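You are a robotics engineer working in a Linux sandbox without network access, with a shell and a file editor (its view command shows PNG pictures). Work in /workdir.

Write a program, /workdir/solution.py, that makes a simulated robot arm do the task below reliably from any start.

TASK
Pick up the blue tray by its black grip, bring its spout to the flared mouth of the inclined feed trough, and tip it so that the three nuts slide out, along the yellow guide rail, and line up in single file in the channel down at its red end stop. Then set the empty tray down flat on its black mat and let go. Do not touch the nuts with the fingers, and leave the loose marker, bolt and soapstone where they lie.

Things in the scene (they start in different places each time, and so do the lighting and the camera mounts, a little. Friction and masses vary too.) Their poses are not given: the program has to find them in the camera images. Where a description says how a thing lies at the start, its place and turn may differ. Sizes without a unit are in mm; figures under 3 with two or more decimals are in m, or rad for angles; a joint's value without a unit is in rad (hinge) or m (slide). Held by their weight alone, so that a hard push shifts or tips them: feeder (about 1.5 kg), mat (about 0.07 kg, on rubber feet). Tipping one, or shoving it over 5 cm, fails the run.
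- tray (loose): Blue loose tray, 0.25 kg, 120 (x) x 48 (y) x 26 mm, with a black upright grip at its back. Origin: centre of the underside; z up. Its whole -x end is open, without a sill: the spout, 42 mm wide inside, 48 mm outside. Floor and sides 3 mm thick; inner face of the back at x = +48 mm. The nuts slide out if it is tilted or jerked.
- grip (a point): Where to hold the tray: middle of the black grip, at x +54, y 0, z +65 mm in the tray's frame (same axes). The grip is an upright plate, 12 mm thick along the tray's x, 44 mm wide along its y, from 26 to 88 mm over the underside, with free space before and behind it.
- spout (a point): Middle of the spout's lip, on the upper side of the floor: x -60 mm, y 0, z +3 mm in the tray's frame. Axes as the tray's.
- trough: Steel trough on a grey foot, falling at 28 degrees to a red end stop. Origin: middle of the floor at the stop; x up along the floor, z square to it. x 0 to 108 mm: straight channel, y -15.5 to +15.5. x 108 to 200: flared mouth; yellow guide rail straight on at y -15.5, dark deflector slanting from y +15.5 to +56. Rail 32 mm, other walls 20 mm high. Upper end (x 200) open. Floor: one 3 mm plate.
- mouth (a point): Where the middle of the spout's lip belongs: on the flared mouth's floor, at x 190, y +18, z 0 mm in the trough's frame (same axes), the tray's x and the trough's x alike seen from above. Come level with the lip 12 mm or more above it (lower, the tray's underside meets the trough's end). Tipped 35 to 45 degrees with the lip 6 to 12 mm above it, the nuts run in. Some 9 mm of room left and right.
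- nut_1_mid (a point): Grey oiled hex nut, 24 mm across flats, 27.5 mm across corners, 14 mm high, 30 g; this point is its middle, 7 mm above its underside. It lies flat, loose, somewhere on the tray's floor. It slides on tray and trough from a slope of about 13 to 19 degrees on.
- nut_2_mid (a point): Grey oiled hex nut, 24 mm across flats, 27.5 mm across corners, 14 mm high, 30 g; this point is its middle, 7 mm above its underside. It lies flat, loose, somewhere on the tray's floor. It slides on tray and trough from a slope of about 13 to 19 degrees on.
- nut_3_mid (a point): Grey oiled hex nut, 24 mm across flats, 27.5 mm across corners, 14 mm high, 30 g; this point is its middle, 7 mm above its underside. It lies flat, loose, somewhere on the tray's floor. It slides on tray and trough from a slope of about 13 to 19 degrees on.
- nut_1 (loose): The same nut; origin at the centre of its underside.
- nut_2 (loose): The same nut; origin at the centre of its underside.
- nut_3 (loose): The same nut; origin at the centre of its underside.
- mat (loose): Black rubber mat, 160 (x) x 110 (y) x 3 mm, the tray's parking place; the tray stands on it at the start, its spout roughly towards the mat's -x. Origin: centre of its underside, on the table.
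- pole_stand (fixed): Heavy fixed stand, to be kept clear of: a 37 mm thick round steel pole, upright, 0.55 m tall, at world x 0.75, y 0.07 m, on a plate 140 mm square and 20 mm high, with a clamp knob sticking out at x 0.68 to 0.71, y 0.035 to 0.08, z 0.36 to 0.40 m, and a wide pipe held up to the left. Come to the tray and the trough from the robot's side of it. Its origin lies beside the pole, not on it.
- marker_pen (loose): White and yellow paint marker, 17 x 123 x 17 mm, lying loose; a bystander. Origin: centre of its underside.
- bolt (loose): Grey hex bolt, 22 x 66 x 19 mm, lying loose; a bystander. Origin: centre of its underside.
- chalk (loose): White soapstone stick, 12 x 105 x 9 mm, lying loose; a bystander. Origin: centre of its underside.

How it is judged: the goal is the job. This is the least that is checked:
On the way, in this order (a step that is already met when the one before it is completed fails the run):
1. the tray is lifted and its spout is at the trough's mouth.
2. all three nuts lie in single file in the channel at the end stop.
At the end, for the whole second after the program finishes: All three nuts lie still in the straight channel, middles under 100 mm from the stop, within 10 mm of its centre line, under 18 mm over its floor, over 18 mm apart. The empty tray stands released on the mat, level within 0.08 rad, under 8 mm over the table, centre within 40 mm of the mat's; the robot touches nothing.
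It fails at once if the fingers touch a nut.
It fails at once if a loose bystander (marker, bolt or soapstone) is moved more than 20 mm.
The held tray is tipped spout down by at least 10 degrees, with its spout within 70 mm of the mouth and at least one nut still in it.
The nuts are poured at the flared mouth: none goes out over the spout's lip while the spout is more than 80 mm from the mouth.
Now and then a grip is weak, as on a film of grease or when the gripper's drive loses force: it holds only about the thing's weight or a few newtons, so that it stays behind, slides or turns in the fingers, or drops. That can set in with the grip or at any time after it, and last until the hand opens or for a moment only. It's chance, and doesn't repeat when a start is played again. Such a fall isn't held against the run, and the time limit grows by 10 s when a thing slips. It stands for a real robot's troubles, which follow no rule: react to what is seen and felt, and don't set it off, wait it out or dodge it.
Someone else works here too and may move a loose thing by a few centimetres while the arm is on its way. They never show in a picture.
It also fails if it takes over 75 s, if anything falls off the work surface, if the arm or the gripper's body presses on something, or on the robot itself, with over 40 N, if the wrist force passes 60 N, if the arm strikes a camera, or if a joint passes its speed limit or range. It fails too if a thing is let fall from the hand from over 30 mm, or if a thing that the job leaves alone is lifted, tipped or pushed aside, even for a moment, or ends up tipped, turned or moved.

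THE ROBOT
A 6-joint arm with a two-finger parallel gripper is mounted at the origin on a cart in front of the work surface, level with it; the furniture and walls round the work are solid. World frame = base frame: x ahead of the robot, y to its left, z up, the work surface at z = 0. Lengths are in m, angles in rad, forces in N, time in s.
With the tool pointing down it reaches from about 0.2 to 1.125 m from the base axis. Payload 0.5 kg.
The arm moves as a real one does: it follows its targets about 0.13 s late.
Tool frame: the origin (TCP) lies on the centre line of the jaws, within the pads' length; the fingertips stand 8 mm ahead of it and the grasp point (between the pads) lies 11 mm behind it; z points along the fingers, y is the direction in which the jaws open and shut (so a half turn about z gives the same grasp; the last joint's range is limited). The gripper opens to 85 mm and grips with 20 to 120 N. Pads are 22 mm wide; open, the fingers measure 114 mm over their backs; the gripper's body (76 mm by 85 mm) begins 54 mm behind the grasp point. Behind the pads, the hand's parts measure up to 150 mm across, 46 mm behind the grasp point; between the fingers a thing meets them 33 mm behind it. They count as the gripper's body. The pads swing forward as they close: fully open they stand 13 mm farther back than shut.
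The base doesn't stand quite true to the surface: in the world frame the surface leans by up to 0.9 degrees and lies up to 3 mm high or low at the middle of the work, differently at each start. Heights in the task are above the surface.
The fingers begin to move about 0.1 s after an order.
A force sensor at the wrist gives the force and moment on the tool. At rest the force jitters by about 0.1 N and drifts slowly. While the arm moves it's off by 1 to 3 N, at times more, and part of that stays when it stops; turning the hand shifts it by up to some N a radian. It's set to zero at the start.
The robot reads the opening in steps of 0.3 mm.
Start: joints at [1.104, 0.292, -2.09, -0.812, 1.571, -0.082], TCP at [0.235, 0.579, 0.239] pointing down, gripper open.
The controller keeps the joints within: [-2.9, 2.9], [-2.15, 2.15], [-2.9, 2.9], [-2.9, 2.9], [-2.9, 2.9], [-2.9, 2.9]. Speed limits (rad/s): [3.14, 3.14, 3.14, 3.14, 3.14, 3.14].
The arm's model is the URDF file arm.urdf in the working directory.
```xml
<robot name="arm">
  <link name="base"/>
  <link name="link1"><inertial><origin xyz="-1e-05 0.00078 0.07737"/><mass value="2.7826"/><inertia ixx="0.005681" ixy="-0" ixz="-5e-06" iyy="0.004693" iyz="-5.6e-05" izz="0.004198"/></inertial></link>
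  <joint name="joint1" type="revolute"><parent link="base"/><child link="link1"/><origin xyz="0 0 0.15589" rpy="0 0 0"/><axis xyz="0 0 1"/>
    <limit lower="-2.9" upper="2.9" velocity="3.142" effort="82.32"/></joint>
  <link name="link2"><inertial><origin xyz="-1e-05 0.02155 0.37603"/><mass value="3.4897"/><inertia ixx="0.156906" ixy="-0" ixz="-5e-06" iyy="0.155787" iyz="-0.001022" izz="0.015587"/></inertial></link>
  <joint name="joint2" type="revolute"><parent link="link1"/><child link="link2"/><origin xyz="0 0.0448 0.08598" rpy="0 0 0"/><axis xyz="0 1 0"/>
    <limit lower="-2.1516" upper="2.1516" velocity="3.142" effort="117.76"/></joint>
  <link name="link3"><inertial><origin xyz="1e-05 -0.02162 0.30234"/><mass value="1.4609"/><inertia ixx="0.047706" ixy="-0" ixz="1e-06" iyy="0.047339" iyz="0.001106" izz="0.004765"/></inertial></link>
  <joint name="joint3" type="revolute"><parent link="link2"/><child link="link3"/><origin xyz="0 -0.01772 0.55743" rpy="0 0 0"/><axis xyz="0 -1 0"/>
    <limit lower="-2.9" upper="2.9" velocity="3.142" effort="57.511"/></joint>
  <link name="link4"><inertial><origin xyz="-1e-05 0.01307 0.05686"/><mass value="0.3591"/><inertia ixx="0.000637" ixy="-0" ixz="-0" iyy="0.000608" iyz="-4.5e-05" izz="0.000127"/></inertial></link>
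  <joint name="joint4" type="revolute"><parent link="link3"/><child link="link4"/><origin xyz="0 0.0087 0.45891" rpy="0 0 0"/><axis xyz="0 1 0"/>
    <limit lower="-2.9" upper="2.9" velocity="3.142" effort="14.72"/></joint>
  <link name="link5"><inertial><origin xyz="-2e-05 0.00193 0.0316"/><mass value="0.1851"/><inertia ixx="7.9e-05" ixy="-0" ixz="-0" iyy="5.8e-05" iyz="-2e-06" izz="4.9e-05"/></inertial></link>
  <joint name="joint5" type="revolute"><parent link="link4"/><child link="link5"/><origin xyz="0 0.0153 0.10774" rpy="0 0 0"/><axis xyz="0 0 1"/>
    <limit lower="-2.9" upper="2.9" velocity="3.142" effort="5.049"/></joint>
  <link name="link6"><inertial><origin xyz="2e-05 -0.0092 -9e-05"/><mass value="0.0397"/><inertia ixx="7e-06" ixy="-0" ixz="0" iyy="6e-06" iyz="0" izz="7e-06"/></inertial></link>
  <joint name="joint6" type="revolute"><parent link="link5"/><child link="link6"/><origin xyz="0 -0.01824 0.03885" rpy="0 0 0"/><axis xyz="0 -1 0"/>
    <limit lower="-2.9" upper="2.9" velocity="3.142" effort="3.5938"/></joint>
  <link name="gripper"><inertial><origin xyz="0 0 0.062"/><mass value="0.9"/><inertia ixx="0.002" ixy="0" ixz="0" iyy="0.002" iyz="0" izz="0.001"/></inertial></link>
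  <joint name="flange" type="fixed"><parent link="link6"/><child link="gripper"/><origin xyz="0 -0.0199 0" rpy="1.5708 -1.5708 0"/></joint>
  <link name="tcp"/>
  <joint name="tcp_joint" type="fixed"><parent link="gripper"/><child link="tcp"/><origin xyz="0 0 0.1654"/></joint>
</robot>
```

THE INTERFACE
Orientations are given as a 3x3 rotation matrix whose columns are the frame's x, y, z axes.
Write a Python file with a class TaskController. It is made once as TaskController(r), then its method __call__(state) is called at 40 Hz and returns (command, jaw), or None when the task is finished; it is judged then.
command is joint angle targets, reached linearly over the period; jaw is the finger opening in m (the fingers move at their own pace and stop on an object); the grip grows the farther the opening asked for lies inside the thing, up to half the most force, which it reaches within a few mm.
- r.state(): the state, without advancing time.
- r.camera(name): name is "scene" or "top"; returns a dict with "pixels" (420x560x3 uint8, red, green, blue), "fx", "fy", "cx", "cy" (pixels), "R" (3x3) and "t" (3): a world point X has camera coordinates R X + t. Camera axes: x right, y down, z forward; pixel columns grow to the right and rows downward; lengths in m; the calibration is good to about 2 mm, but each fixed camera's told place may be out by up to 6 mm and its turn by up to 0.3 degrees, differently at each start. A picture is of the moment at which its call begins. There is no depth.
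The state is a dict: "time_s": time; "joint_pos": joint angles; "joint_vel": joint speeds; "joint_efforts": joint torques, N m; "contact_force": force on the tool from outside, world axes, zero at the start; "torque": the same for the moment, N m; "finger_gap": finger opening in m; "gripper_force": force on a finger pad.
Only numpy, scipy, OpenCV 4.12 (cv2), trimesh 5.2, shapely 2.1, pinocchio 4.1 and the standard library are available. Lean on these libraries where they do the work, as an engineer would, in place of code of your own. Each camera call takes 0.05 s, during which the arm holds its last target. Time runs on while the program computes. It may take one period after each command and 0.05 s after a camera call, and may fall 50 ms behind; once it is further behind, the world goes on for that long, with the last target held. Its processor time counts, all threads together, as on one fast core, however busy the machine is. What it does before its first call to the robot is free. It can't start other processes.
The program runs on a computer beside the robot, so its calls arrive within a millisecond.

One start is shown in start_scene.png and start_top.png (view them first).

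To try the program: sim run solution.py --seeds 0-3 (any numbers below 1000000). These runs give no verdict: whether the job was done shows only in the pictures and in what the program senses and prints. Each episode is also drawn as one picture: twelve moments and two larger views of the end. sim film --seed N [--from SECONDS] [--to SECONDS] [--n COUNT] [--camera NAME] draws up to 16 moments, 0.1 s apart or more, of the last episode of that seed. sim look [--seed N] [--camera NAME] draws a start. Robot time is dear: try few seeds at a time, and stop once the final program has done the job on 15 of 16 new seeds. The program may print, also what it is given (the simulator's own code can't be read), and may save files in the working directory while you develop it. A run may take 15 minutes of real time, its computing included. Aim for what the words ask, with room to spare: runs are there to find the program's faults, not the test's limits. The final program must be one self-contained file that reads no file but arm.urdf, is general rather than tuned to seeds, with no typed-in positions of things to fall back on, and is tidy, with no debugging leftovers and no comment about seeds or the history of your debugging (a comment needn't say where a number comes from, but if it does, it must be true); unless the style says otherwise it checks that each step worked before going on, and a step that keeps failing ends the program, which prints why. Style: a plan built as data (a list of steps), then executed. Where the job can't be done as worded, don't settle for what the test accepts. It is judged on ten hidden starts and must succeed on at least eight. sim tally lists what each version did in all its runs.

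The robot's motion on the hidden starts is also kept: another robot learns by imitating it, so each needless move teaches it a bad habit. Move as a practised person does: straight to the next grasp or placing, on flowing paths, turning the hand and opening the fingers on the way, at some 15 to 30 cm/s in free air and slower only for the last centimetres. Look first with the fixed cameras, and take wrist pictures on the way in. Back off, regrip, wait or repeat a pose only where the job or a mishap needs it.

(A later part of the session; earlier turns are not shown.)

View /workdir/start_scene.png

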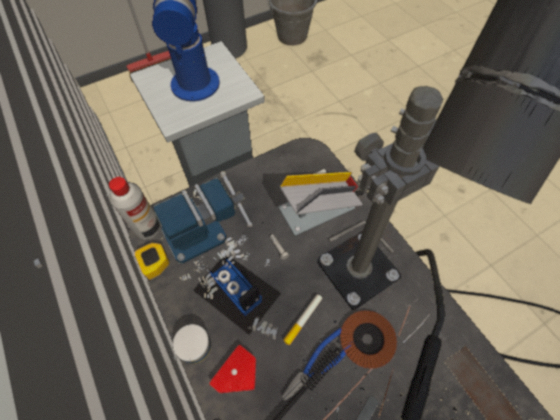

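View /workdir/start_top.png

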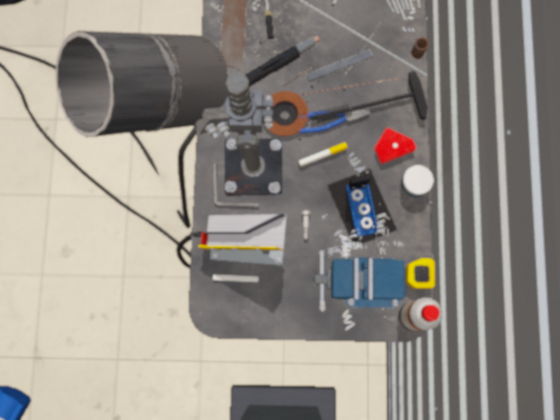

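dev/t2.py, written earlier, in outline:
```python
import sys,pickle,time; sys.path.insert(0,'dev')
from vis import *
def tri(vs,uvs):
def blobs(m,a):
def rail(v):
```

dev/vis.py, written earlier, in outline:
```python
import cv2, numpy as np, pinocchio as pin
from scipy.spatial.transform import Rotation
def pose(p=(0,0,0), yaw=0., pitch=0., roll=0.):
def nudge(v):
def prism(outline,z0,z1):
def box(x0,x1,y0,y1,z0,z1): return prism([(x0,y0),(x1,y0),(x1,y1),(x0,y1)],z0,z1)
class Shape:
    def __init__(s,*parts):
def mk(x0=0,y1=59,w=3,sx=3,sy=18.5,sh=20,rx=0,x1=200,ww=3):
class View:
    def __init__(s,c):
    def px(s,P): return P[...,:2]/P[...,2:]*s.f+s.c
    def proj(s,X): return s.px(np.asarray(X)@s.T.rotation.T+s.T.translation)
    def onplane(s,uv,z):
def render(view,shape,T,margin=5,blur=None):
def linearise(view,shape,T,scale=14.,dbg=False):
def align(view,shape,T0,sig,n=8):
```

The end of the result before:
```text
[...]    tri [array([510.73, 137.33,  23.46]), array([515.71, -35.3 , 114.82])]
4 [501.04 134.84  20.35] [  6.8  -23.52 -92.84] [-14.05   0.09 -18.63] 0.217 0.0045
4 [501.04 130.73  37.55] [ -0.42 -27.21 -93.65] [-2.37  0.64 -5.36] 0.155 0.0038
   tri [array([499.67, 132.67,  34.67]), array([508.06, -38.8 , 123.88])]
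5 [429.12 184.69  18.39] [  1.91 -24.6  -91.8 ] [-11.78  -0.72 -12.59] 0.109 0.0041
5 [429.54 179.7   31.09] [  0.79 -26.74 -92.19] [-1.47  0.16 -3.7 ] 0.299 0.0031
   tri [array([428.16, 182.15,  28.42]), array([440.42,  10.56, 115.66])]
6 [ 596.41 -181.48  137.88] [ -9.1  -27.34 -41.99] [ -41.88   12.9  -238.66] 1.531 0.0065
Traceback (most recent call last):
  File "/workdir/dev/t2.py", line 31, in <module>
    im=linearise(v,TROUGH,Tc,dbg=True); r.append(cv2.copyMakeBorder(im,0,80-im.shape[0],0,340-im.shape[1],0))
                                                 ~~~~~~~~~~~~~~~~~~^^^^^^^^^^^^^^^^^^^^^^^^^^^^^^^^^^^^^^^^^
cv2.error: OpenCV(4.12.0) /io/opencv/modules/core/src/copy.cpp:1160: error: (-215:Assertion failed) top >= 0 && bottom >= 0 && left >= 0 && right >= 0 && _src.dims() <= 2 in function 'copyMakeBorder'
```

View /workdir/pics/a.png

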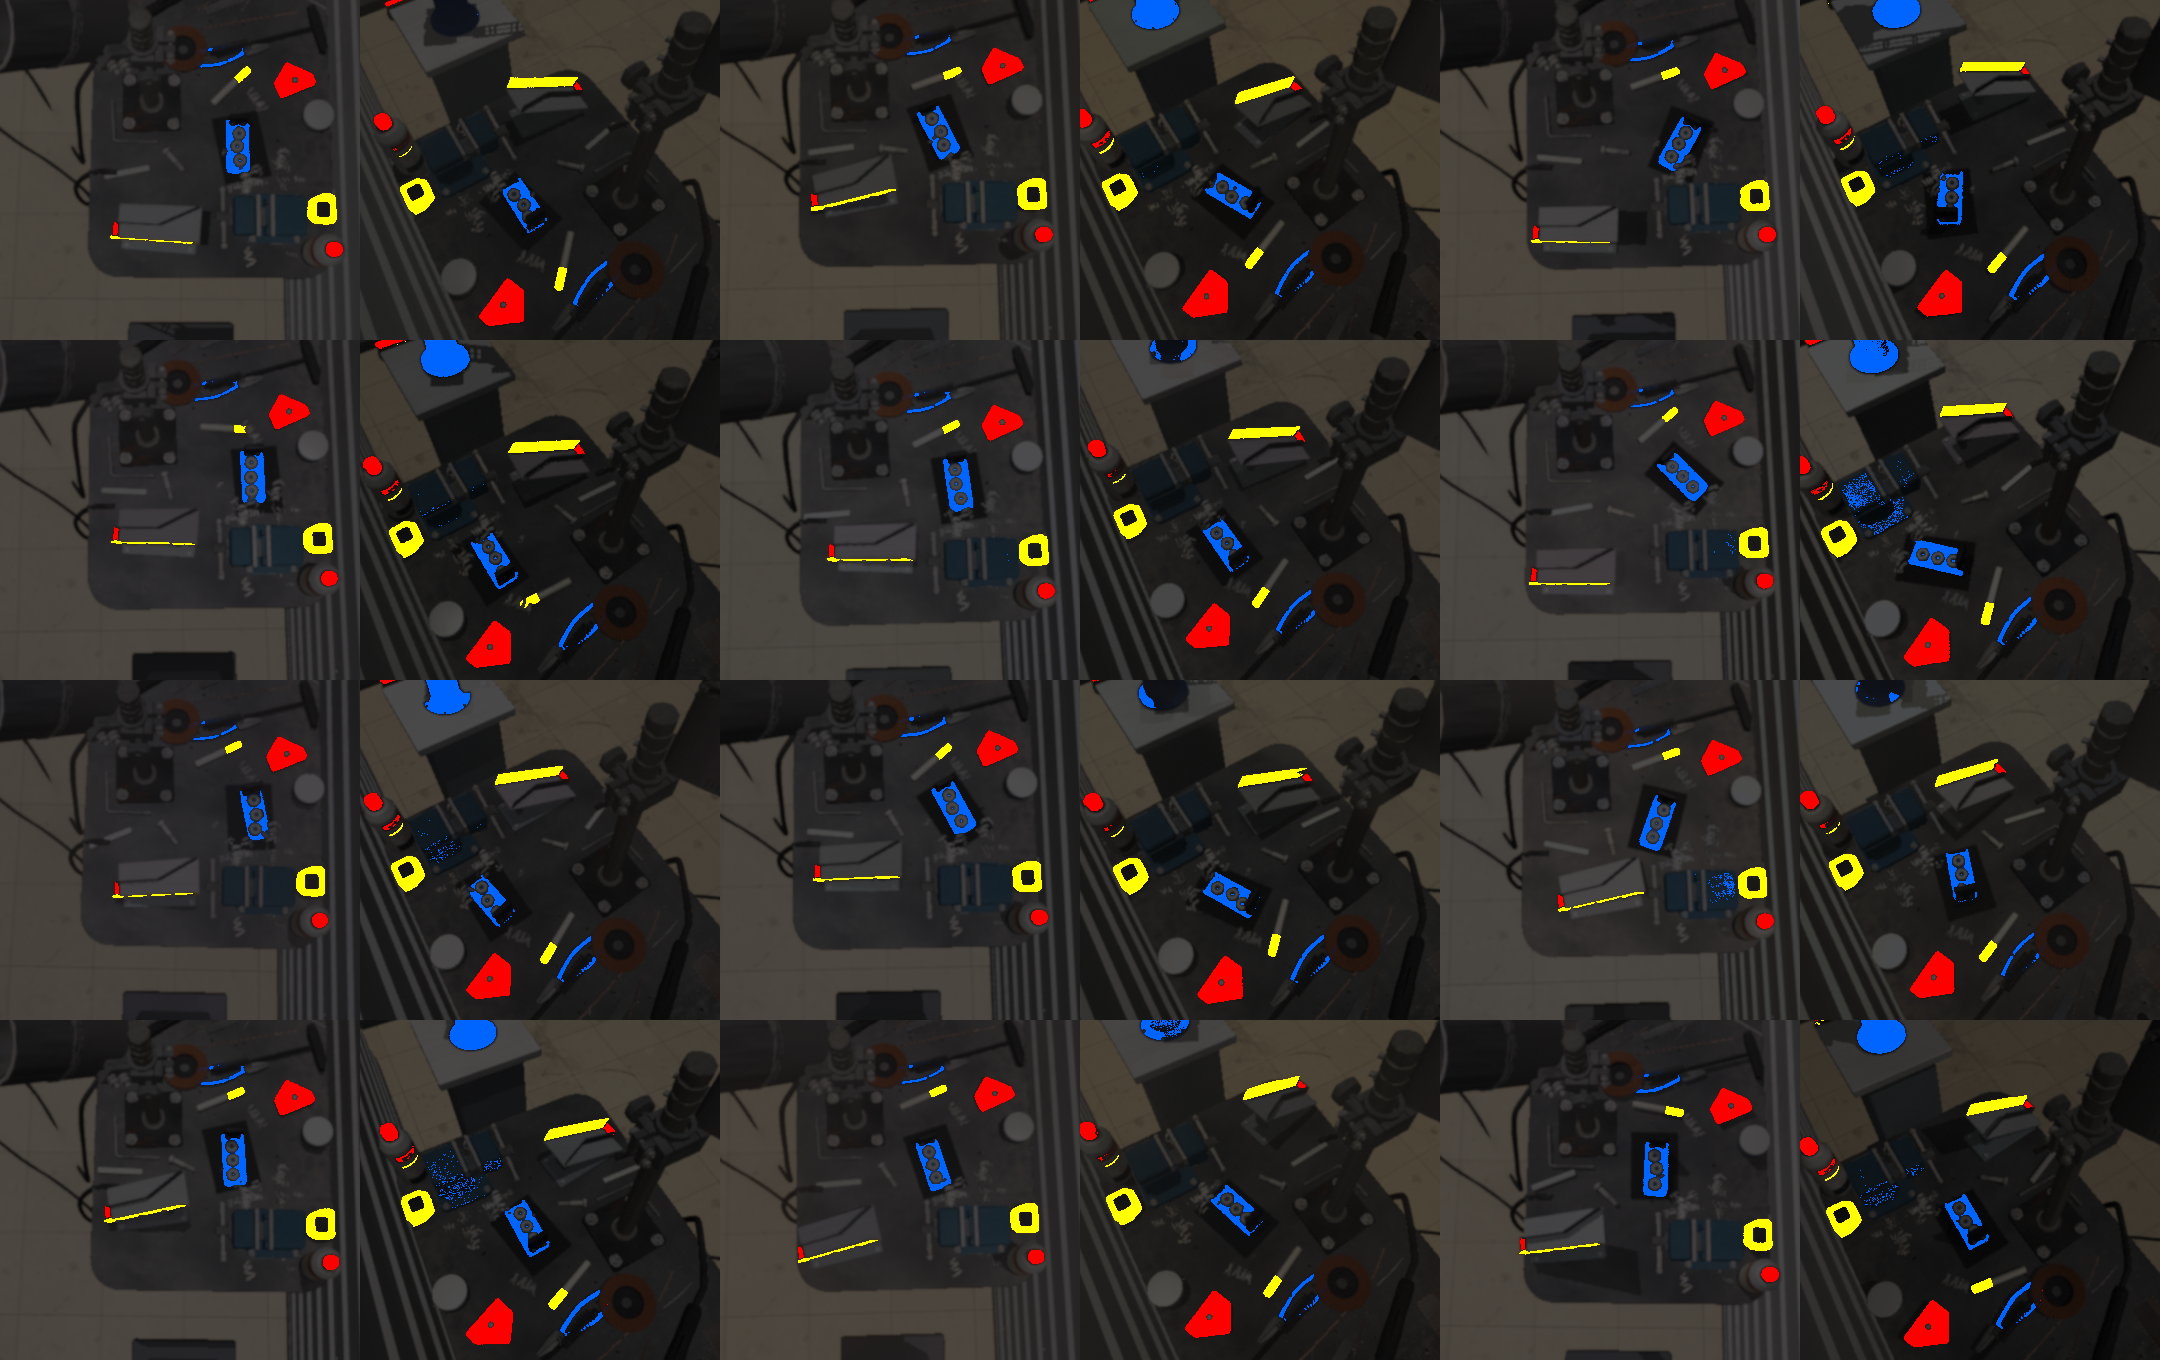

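```bash
cd /workdir; cat >> dev/vis.py <<'E'
def masks(img):
    hsv=cv2.cvtColor(img.astype(np.uint8),cv2.COLOR_RGB2HSV)
    return dict(blue=cv2.inRange(hsv,(103,155,35),(118,255,255)),yellow=cv2.inRange(hsv,(17,110,60),(35,255,255)),red=cv2.inRange(hsv,(0,140,60),(6,255,255))|cv2.inRange(hsv,(172,140,60),(180,255,255)))
def match(view,shape,Ts,paints,reach):
    m=masks(view.img); M=cv2.GaussianBlur(np.dstack([m[p] for p in paints]).astype(np.float32)/255,(0,0),.8); M=M.reshape(M.shape[:2]+(-1,))
    M=np.pad(M,((reach,reach),(reach,reach),(0,0)))
    best=(-1,None)
    for T in Ts:
        A,faces,roi,_,_=render(view,shape,T)
        tp=A[...,1:]@(shape.paint[faces][:,None]==np.array(paints)).astype(np.float32)
        s=cv2.matchTemplate(M[roi[0].start:roi[0].stop+2*reach,roi[1].start:roi[1].stop+2*reach],tp,cv2.TM_CCOEFF_NORMED)
        _,v,_,at=cv2.minMaxLoc(s)
        if v>best[0]:
            c=T*shape.centre; d=np.r_[(np.array(at)-reach)/view.f*c[2],0]
            best=(v,pose(d)*T)
    return best
E
cat > dev/t3.py <<'E'
import sys,pickle,time; sys.path.insert(0,'dev')
from t2 import *
o=[];res=[]
for i in range(12):
    d=pickle.load(open(f'data/s{i}.pkl','rb')); vs=[View(d[n]) for n in('top','scene')]
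    r,y=rail(vs[1]); a=vs[1].onplane(r,.04); b=vs[1].onplane(y,.09); yaw=np.arctan2(*(b-a)[1::-1])+.19
    r=[];Ts=[]
    for v in vs:
        sc,T=match(v,TROUGH,[v.T*pose(a-[0,0,.01],yaw+k,-np.radians(28)) for k in np.arange(-.15,.151,.03)],('yellow','red'),15)
        Tc,H,c,x=align(v,TROUGH,T,[.005]*3+[.003,.003,.1],20)
        W=v.T.inverse()*Tc; Ts.append(Tc)
        print(i,round(sc,2),W.translation*1e3,np.degrees(pin.rpy.matrixToRpy(W.rotation)),x[:3]*1e3,round(c,3))
        im=linearise(v,TROUGH,Tc,dbg=True); r.append(cv2.copyMakeBorder(im,0,80-im.shape[0],0,340-im.shape[1],0))
    print('   tri',[tri(vs,[v.px(t*np.array(p)) for v,t in zip(vs,Ts)])*1e3 for p in ((0,0,0.),(.19,.018,0))])
    res.append([t.homogeneous for t in Ts]); o.append(np.hstack(r))
pickle.dump(res,open('data/tr.pk','wb'))
cv2.imwrite('pics/a.png',cv2.resize(np.vstack(o[:6])[...,::-1],None,fx=3,fy=3,interpolation=0))
E
OMP_NUM_THREADS=1 python3 dev/t3.py
```

View /workdir/pics/a.png

```text
0 0.87 [448.23 140.4   60.5 ] [ -0.16 -27.46 -94.33] [15.57 -1.57 23.19] 0.098
0 0.97 [439.79 144.7   36.68] [ -0.35 -27.09 -94.26] [6.26 7.23 6.97] 0.156
   tri [array([447.92, 140.34,  48.24]), array([454.07, -29.37, 135.47])]
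1 0.93 [484.21 172.83  47.61] [  0.18 -27.57 -79.39] [10.99 -0.83 15.05] 0.109
1 0.98 [497.16 164.27  36.07] [ -0.95 -27.42 -79.66] [6.83 3.67 5.81] 0.146
   tri [array([485.38, 175.96,  15.6 ]), array([535.14,   9.24, 105.58])]
2 0.87 [427.4  178.19  65.48] [  0.54 -27.43 -93.18] [21.98  0.5  26.99] 0.116
2 0.98 [418.34 185.68  24.42] [  0.01 -27.08 -93.1 ] [-3.58 -1.7  -1.65] 0.213
   tri [array([427.46, 180.7 ,  37.19]), array([437.52,  10.  , 125.59])]
3 0.91 [507.01 132.94  47.37] [  0.05 -27.98 -94.39] [10.06 -2.03 14.79] 0.117
3 0.99 [515.24 135.57  30.6 ] [  0.16 -27.56 -94.67] [0.83 2.69 2.92] 0.149
   tri [array([510.44, 137.46,  22.86]), array([515.56, -34.07, 113.13])]
4 0.88 [498.23 133.46  43.06] [ -0.33 -27.68 -93.12] [ 6.9  -3.16  9.58] 0.159
4 0.98 [501.14 130.34  37.59] [  0.09 -27.71 -93.23] [5.25 9.76 7.03] 0.155
   tri [array([498.51, 133.67,  32.26]), array([507.46, -36.67, 121.96])]
5 0.9 [426.99 180.58  45.43] [ -0.42 -27.35 -91.98] [ 9.1  -1.58 12.25] 0.121
5 0.97 [430.45 177.97  32.86] [ -0.08 -27.35 -91.62] [2.94 3.04 4.35] 0.3
   tri [array([427.19, 182.21,  27.22]), array([439.94,  11.24, 114.72])]
6 0.84 [467.07 117.59  55.76] [  0.22 -27.76 -87.55] [14.29 -0.13 21.25] 0.105
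6 0.98 [471.01 120.91  35.81] [ -0.38 -27.25 -88.24] [5.45 5.22 6.28] 0.128
   tri [array([468.85, 121.14,  32.89]), array([494.33, -48.72, 123.44])]
7 0.92 [510.81 146.45  57.69] [  0.1  -27.73 -90.97] [13.87 -3.51 22.37] 0.146
7 0.97 [513.83 147.9   37.56] [  0.51 -27.25 -90.9 ] [7.58 8.67 5.82] 0.182
   tri [array([512.89, 149.07,  35.61]), array([528.77, -21.58, 124.34])]
8 0.9 [461.24 112.19  52.74] [  0.29 -27.73 -80.82] [13.33 -0.44 19.87] 0.135
8 0.98 [473.02 113.14  31.7 ] [ -0.09 -27.7  -81.34] [3.45 2.69 2.48] 0.157
   tri [array([464.51, 117.  ,  18.17]), array([509.91, -50.11, 110.59])]
9 0.94 [518.43 166.03  48.76] [  0.35 -27.76 -80.95] [ 8.93 -2.75 14.1 ] 0.168
9 0.99 [511.59 168.34  32.96] [ -0.39 -27.48 -81.31] [3.27 3.82 2.86] 0.169
   tri [array([518.08, 165.07,  43.36]), array([562.65,   1.65, 133.52])]
10 0.9 [431.05 194.42  42.71] [ -0.29 -27.51 -77.66] [ 7.33 -2.19  9.  ] 0.11
10 0.98 [434.75 196.11  37.54] [ -0.07 -27.62 -77.57] [11.09  6.71  5.24] 0.204
   tri [array([431.92, 196.93,  33.93]), array([485.9 ,  35.37, 122.44])]
11 0.88 [456.46 200.38  47.25] [  0.33 -27.98 -84.85] [12.1   0.02 14.  ] 0.47
11 0.98 [460.43 200.91  26.81] [ -0.51 -27.9  -85.36] [-1.14 -2.11 -0.44] 0.215
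   tri [array([458.03, 203.82,  22.22]), array([491.63,  35.42, 114.86])]
```

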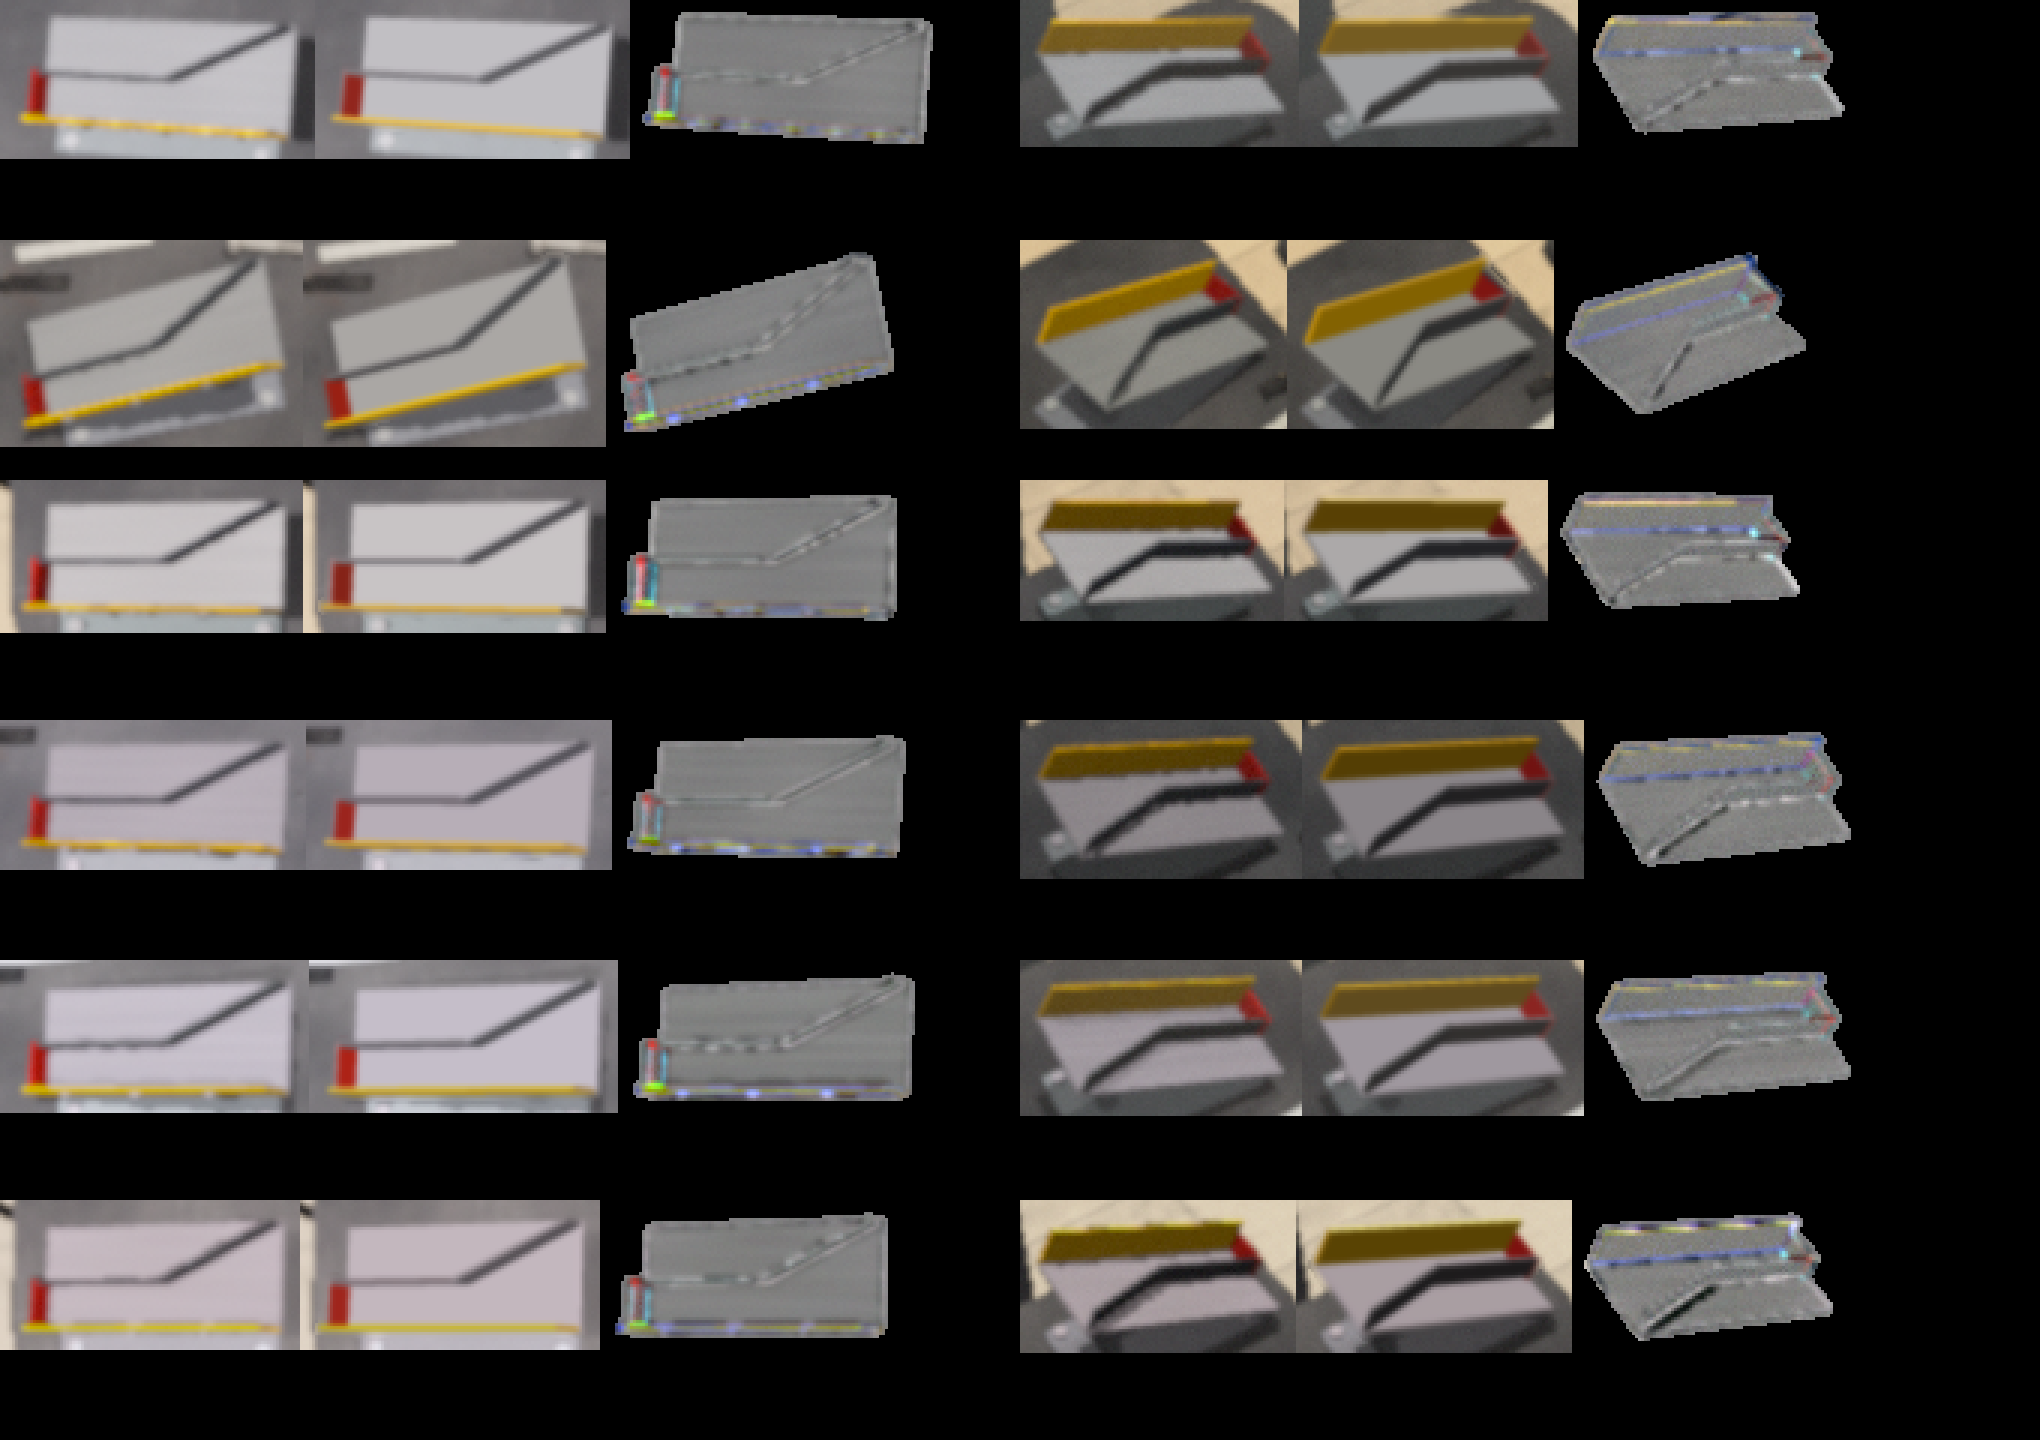

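```bash
cd /workdir; cat > dev/t4.py <<'E'
import sys,pickle,time; sys.path.insert(0,'dev')
from t2 import *
import vis
res=pickle.load(open('data/tr.pk','rb')); V=[];Ts=[]
for i in range(12):
    d=pickle.load(open(f'data/s{i}.pkl','rb')); V+=[View(d[n]) for n in('top','scene')]; Ts+=[pin.SE3(t) for t in res[i]]
def shape(x0,y1,w,sx,sy,sh,rx,ww,dx,blur,e):
  vis.BLUR=blur/10
  return Shape(('steel',box(x0,200,-15.5-w,y1,-3,0)),('red',box(-sx,0,-15.5,sy,-3,sh)),('yellow',box(rx,200,-15.5-w,-15.5,0,32)),('black',box(dx,108,15.5,15.5+ww,0,20)),('black',prism([(108,15.5),(200-e,56-e*.44),(200-e-.4*ww,56+.92*ww-e*.44),(108-.4*ww,15.5+.92*ww)],0,20)))
p=dict(x0=-3,y1=59,w=3,sx=3,sy=18.5,sh=20,rx=0,ww=3,dx=0,blur=8.5,e=0)
def cost(p):
    s=shape(**p); return np.mean([linearise(v,s,T)[2] for v,T in zip(V,Ts)])
for it in range(7):
    s=shape(**p)
    Ts=[align(v,s,T,[.005]*3+[.003,.003,.1],4)[0] for v,T in zip(V,Ts)]
    c=cost(p); st=1 if it<4 else .5
    for k in p:
        for sg in(1,-1):
            while (c2:=cost(q:={**p,k:p[k]+sg*st}))<c: c,p=c2,q
    print(round(c,4),p)
Z=[]
for i in range(12):
    vs=V[2*i:2*i+2];T=Ts[2*i:2*i+2]
    a=[tri(vs,[v.px(t*np.array(p)) for v,t in zip(vs,T)])*1e3 for p in ((0,0,0.),(.19,.018,0))]
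    W=[v.T.inverse()*t for v,t in zip(vs,T)]
    Z.append([a[0][2],a[1][2]-89.2,W[0].translation[2]*1e3,W[1].translation[2]*1e3]); print(a,[np.degrees(pin.rpy.matrixToRpy(w.rotation)) for w in W])
print(np.array(Z),np.mean(Z,0),np.std(Z,0))
E
OMP_NUM_THREADS=1 python3 dev/t4.py
cat > dev/t5.py <<'E'
import sys,pickle,time; sys.path.insert(0,'dev')
from t2 import *
o=[]
for i in range(12):
    d=pickle.load(open(f'data/s{i}.pkl','rb')); vs=[View(d[n]) for n in('top','scene')]
    r=[];Ts=[]
    for v in vs:
        sc,T=match(v,TRAY,[v.T*pose((.63,-.19,.003),k) for k in np.arange(-np.pi,np.pi,.1)],('blue',),40)
        W=v.T.inverse()*T; p=v.onplane(v.px(T.translation),.003); T=v.T*pose(p,pin.rpy.matrixToRpy(W.rotation)[2])
        Tc,H,c,x=align(v,TRAY,T,[.003]*3+[.003,.003,.1],12)
        W=v.T.inverse()*Tc; Ts.append(Tc)
        print(i,round(sc,2),W.translation*1e3,np.degrees(pin.rpy.matrixToRpy(W.rotation)),x[:3]*1e3,np.degrees(x[3:]),round(c,3))
        im=linearise(v,TRAY,Tc,dbg=True); r.append(cv2.copyMakeBorder(im,0,90-im.shape[0],0,240-im.shape[1],0))
    print('   tri',[tri(vs,[v.px(t*np.array(p)) for v,t in zip(vs,Ts)])*1e3 for p in ((0,0,0.),)])
    o.append(np.hstack(r))
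cv2.imwrite('pics/a.png',cv2.resize(np.vstack(o[:5])[...,::-1],None,fx=4,fy=4,interpolation=0))
E
OMP_NUM_THREADS=1 python3 dev/t5.py
```

View /workdir/pics/a.png

```text
0.1561 {'x0': -2, 'y1': 59, 'w': 3, 'sx': 2, 'sy': 19.5, 'sh': 19, 'rx': 2, 'ww': 3, 'dx': 4, 'blur': 9.5, 'e': 1}
0.1515 {'x0': -2, 'y1': 59, 'w': 3, 'sx': 2, 'sy': 18.5, 'sh': 18, 'rx': 2, 'ww': 3, 'dx': 5, 'blur': 9.5, 'e': 0}
0.1498 {'x0': -2, 'y1': 59, 'w': 3, 'sx': 2, 'sy': 18.5, 'sh': 18, 'rx': 2, 'ww': 3, 'dx': 7, 'blur': 9.5, 'e': 1}
0.1495 {'x0': -2, 'y1': 59, 'w': 3, 'sx': 2, 'sy': 18.5, 'sh': 18, 'rx': 2, 'ww': 3, 'dx': 6, 'blur': 9.5, 'e': 1}
0.1475 {'x0': -1.5, 'y1': 59, 'w': 3, 'sx': 2.5, 'sy': 18.0, 'sh': 17.5, 'rx': 3.0, 'ww': 3, 'dx': 6.5, 'blur': 9.5, 'e': 1}
0.1476 {'x0': -1.0, 'y1': 59, 'w': 3, 'sx': 2.5, 'sy': 18.5, 'sh': 17.0, 'rx': 3.0, 'ww': 3, 'dx': 6.0, 'blur': 9.5, 'e': 1}
0.1465 {'x0': -1.0, 'y1': 59, 'w': 3, 'sx': 2.5, 'sy': 18.0, 'sh': 17.0, 'rx': 3.0, 'ww': 3, 'dx': 6.0, 'blur': 9.5, 'e': 0.0}
[array([448.38, 141.33,  48.32]), array([453.98, -29.71, 135.32])] [array([  0.13, -27.38, -94.31]), array([ -0.37, -25.98, -95.33])]
[array([485.33, 176.17,  15.92]), array([535.19,   8.95, 105.91])] [array([ -0.33, -27.89, -79.36]), array([ -2.14, -26.86, -80.17])]
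[array([428.05, 181.96,  37.49]), array([437.65,   9.94, 125.63])] [array([  0.76, -27.52, -93.14]), array([ -0.42, -25.44, -94.75])]
[array([510.38, 137.66,  22.54]), array([515.41, -34.05, 113.13])] [array([  1.39, -28.5 , -94.51]), array([  0.88, -27.24, -94.96])]
[array([498.61, 133.79,  32.49]), array([507.3 , -36.93, 121.63])] [array([  0.39, -27.56, -93.14]), array([ -0.97, -27.48, -93.44])]
[array([427.35, 183.14,  26.93]), array([439.95,  11.01, 114.83])] [array([ -0.65, -26.95, -91.91]), array([  0.34, -26.65, -92.34])]
[array([468.73, 121.51,  32.88]), array([494.13, -49.12, 123.17])] [array([ -0.16, -28.53, -87.63]), array([ -0.84, -26.43, -88.92])]
[array([512.97, 149.34,  35.59]), array([528.69, -22.  , 124.19])] [array([  1.25, -27.82, -91.02]), array([  0.4 , -26.84, -91.21])]
[array([464.27, 116.91,  17.59]), array([509.63, -50.14, 110.01])] [array([  0.52, -28.34, -80.93]), array([ -0.13, -27.85, -81.26])]
[array([518.05, 165.29,  43.63]), array([562.56,   1.65, 133.62])] [array([  0.36, -28.04, -80.99]), array([ -1.81, -26.86, -81.86])]
[array([432.09, 198.35,  33.9 ]), array([486.1 ,  35.  , 122.62])] [array([ -0.2 , -26.52, -77.55]), array([  0.55, -27.15, -78.02])]
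[array([457.68, 204.96,  21.61]), array([491.34,  35.08, 114.56])] [array([  0.17, -28.51, -84.92]), array([ -0.74, -27.13, -86.01])]
[[48.32 46.12 61.54 35.78]
 [15.92 16.71 52.66 29.37]
 [37.49 36.43 68.72 13.88]
 [22.54 23.93 55.26 28.11]
 [32.49 32.43 41.4  39.16]
 [26.93 25.63 45.14 30.69]
 [32.88 33.97 65.78 31.92]
 [35.59 34.99 62.57 37.57]
 [17.59 20.81 57.93 33.27]
 [43.63 44.42 51.93 23.9 ]
 [33.9  33.42 40.99 41.87]
 [21.61 25.36 61.16 23.34]] [30.74 31.18 55.42 30.74] [9.66 8.61 8.86 7.47]
0 1.0 [ 704.88 -235.8     3.31] [  -0.03   -0.02 -146.8 ] [ 1.93 -0.37  0.31] [-0.03 -0.02 -6.91] 0.234
0 1.0 [ 643.52 -264.03    1.94] [   0.   -0. -171.] [-4.26  0.15 -1.06] [ 0.   -0.   -8.19] 0.176
   tri [array([ 680.8 , -242.63,   88.16])]
1 1.0 [ 712.04 -218.92    4.07] [  -0.01    0.02 -148.98] [-0.8   2.19  1.07] [-0.01  0.02 -9.09] 0.16
1 1.0 [ 699.45 -237.64    2.17] [   0.01   -0.   -134.55] [-8.68  2.34 -0.83] [ 0.01 -0.    5.34] 0.198
Traceback (most recent call last):
  File "/workdir/dev/t5.py", line 13, in <module>
    im=linearise(v,TRAY,Tc,dbg=True); r.append(cv2.copyMakeBorder(im,0,90-im.shape[0],0,240-im.shape[1],0))
                                               ~~~~~~~~~~~~~~~~~~^^^^^^^^^^^^^^^^^^^^^^^^^^^^^^^^^^^^^^^^^
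cv2.error: OpenCV(4.12.0) /io/opencv/modules/core/src/copy.cpp:1160: error: (-215:Assertion failed) top >= 0 && bottom >= 0 && left >= 0 && right >= 0 && _src.dims() <= 2 in function 'copyMakeBorder'
```

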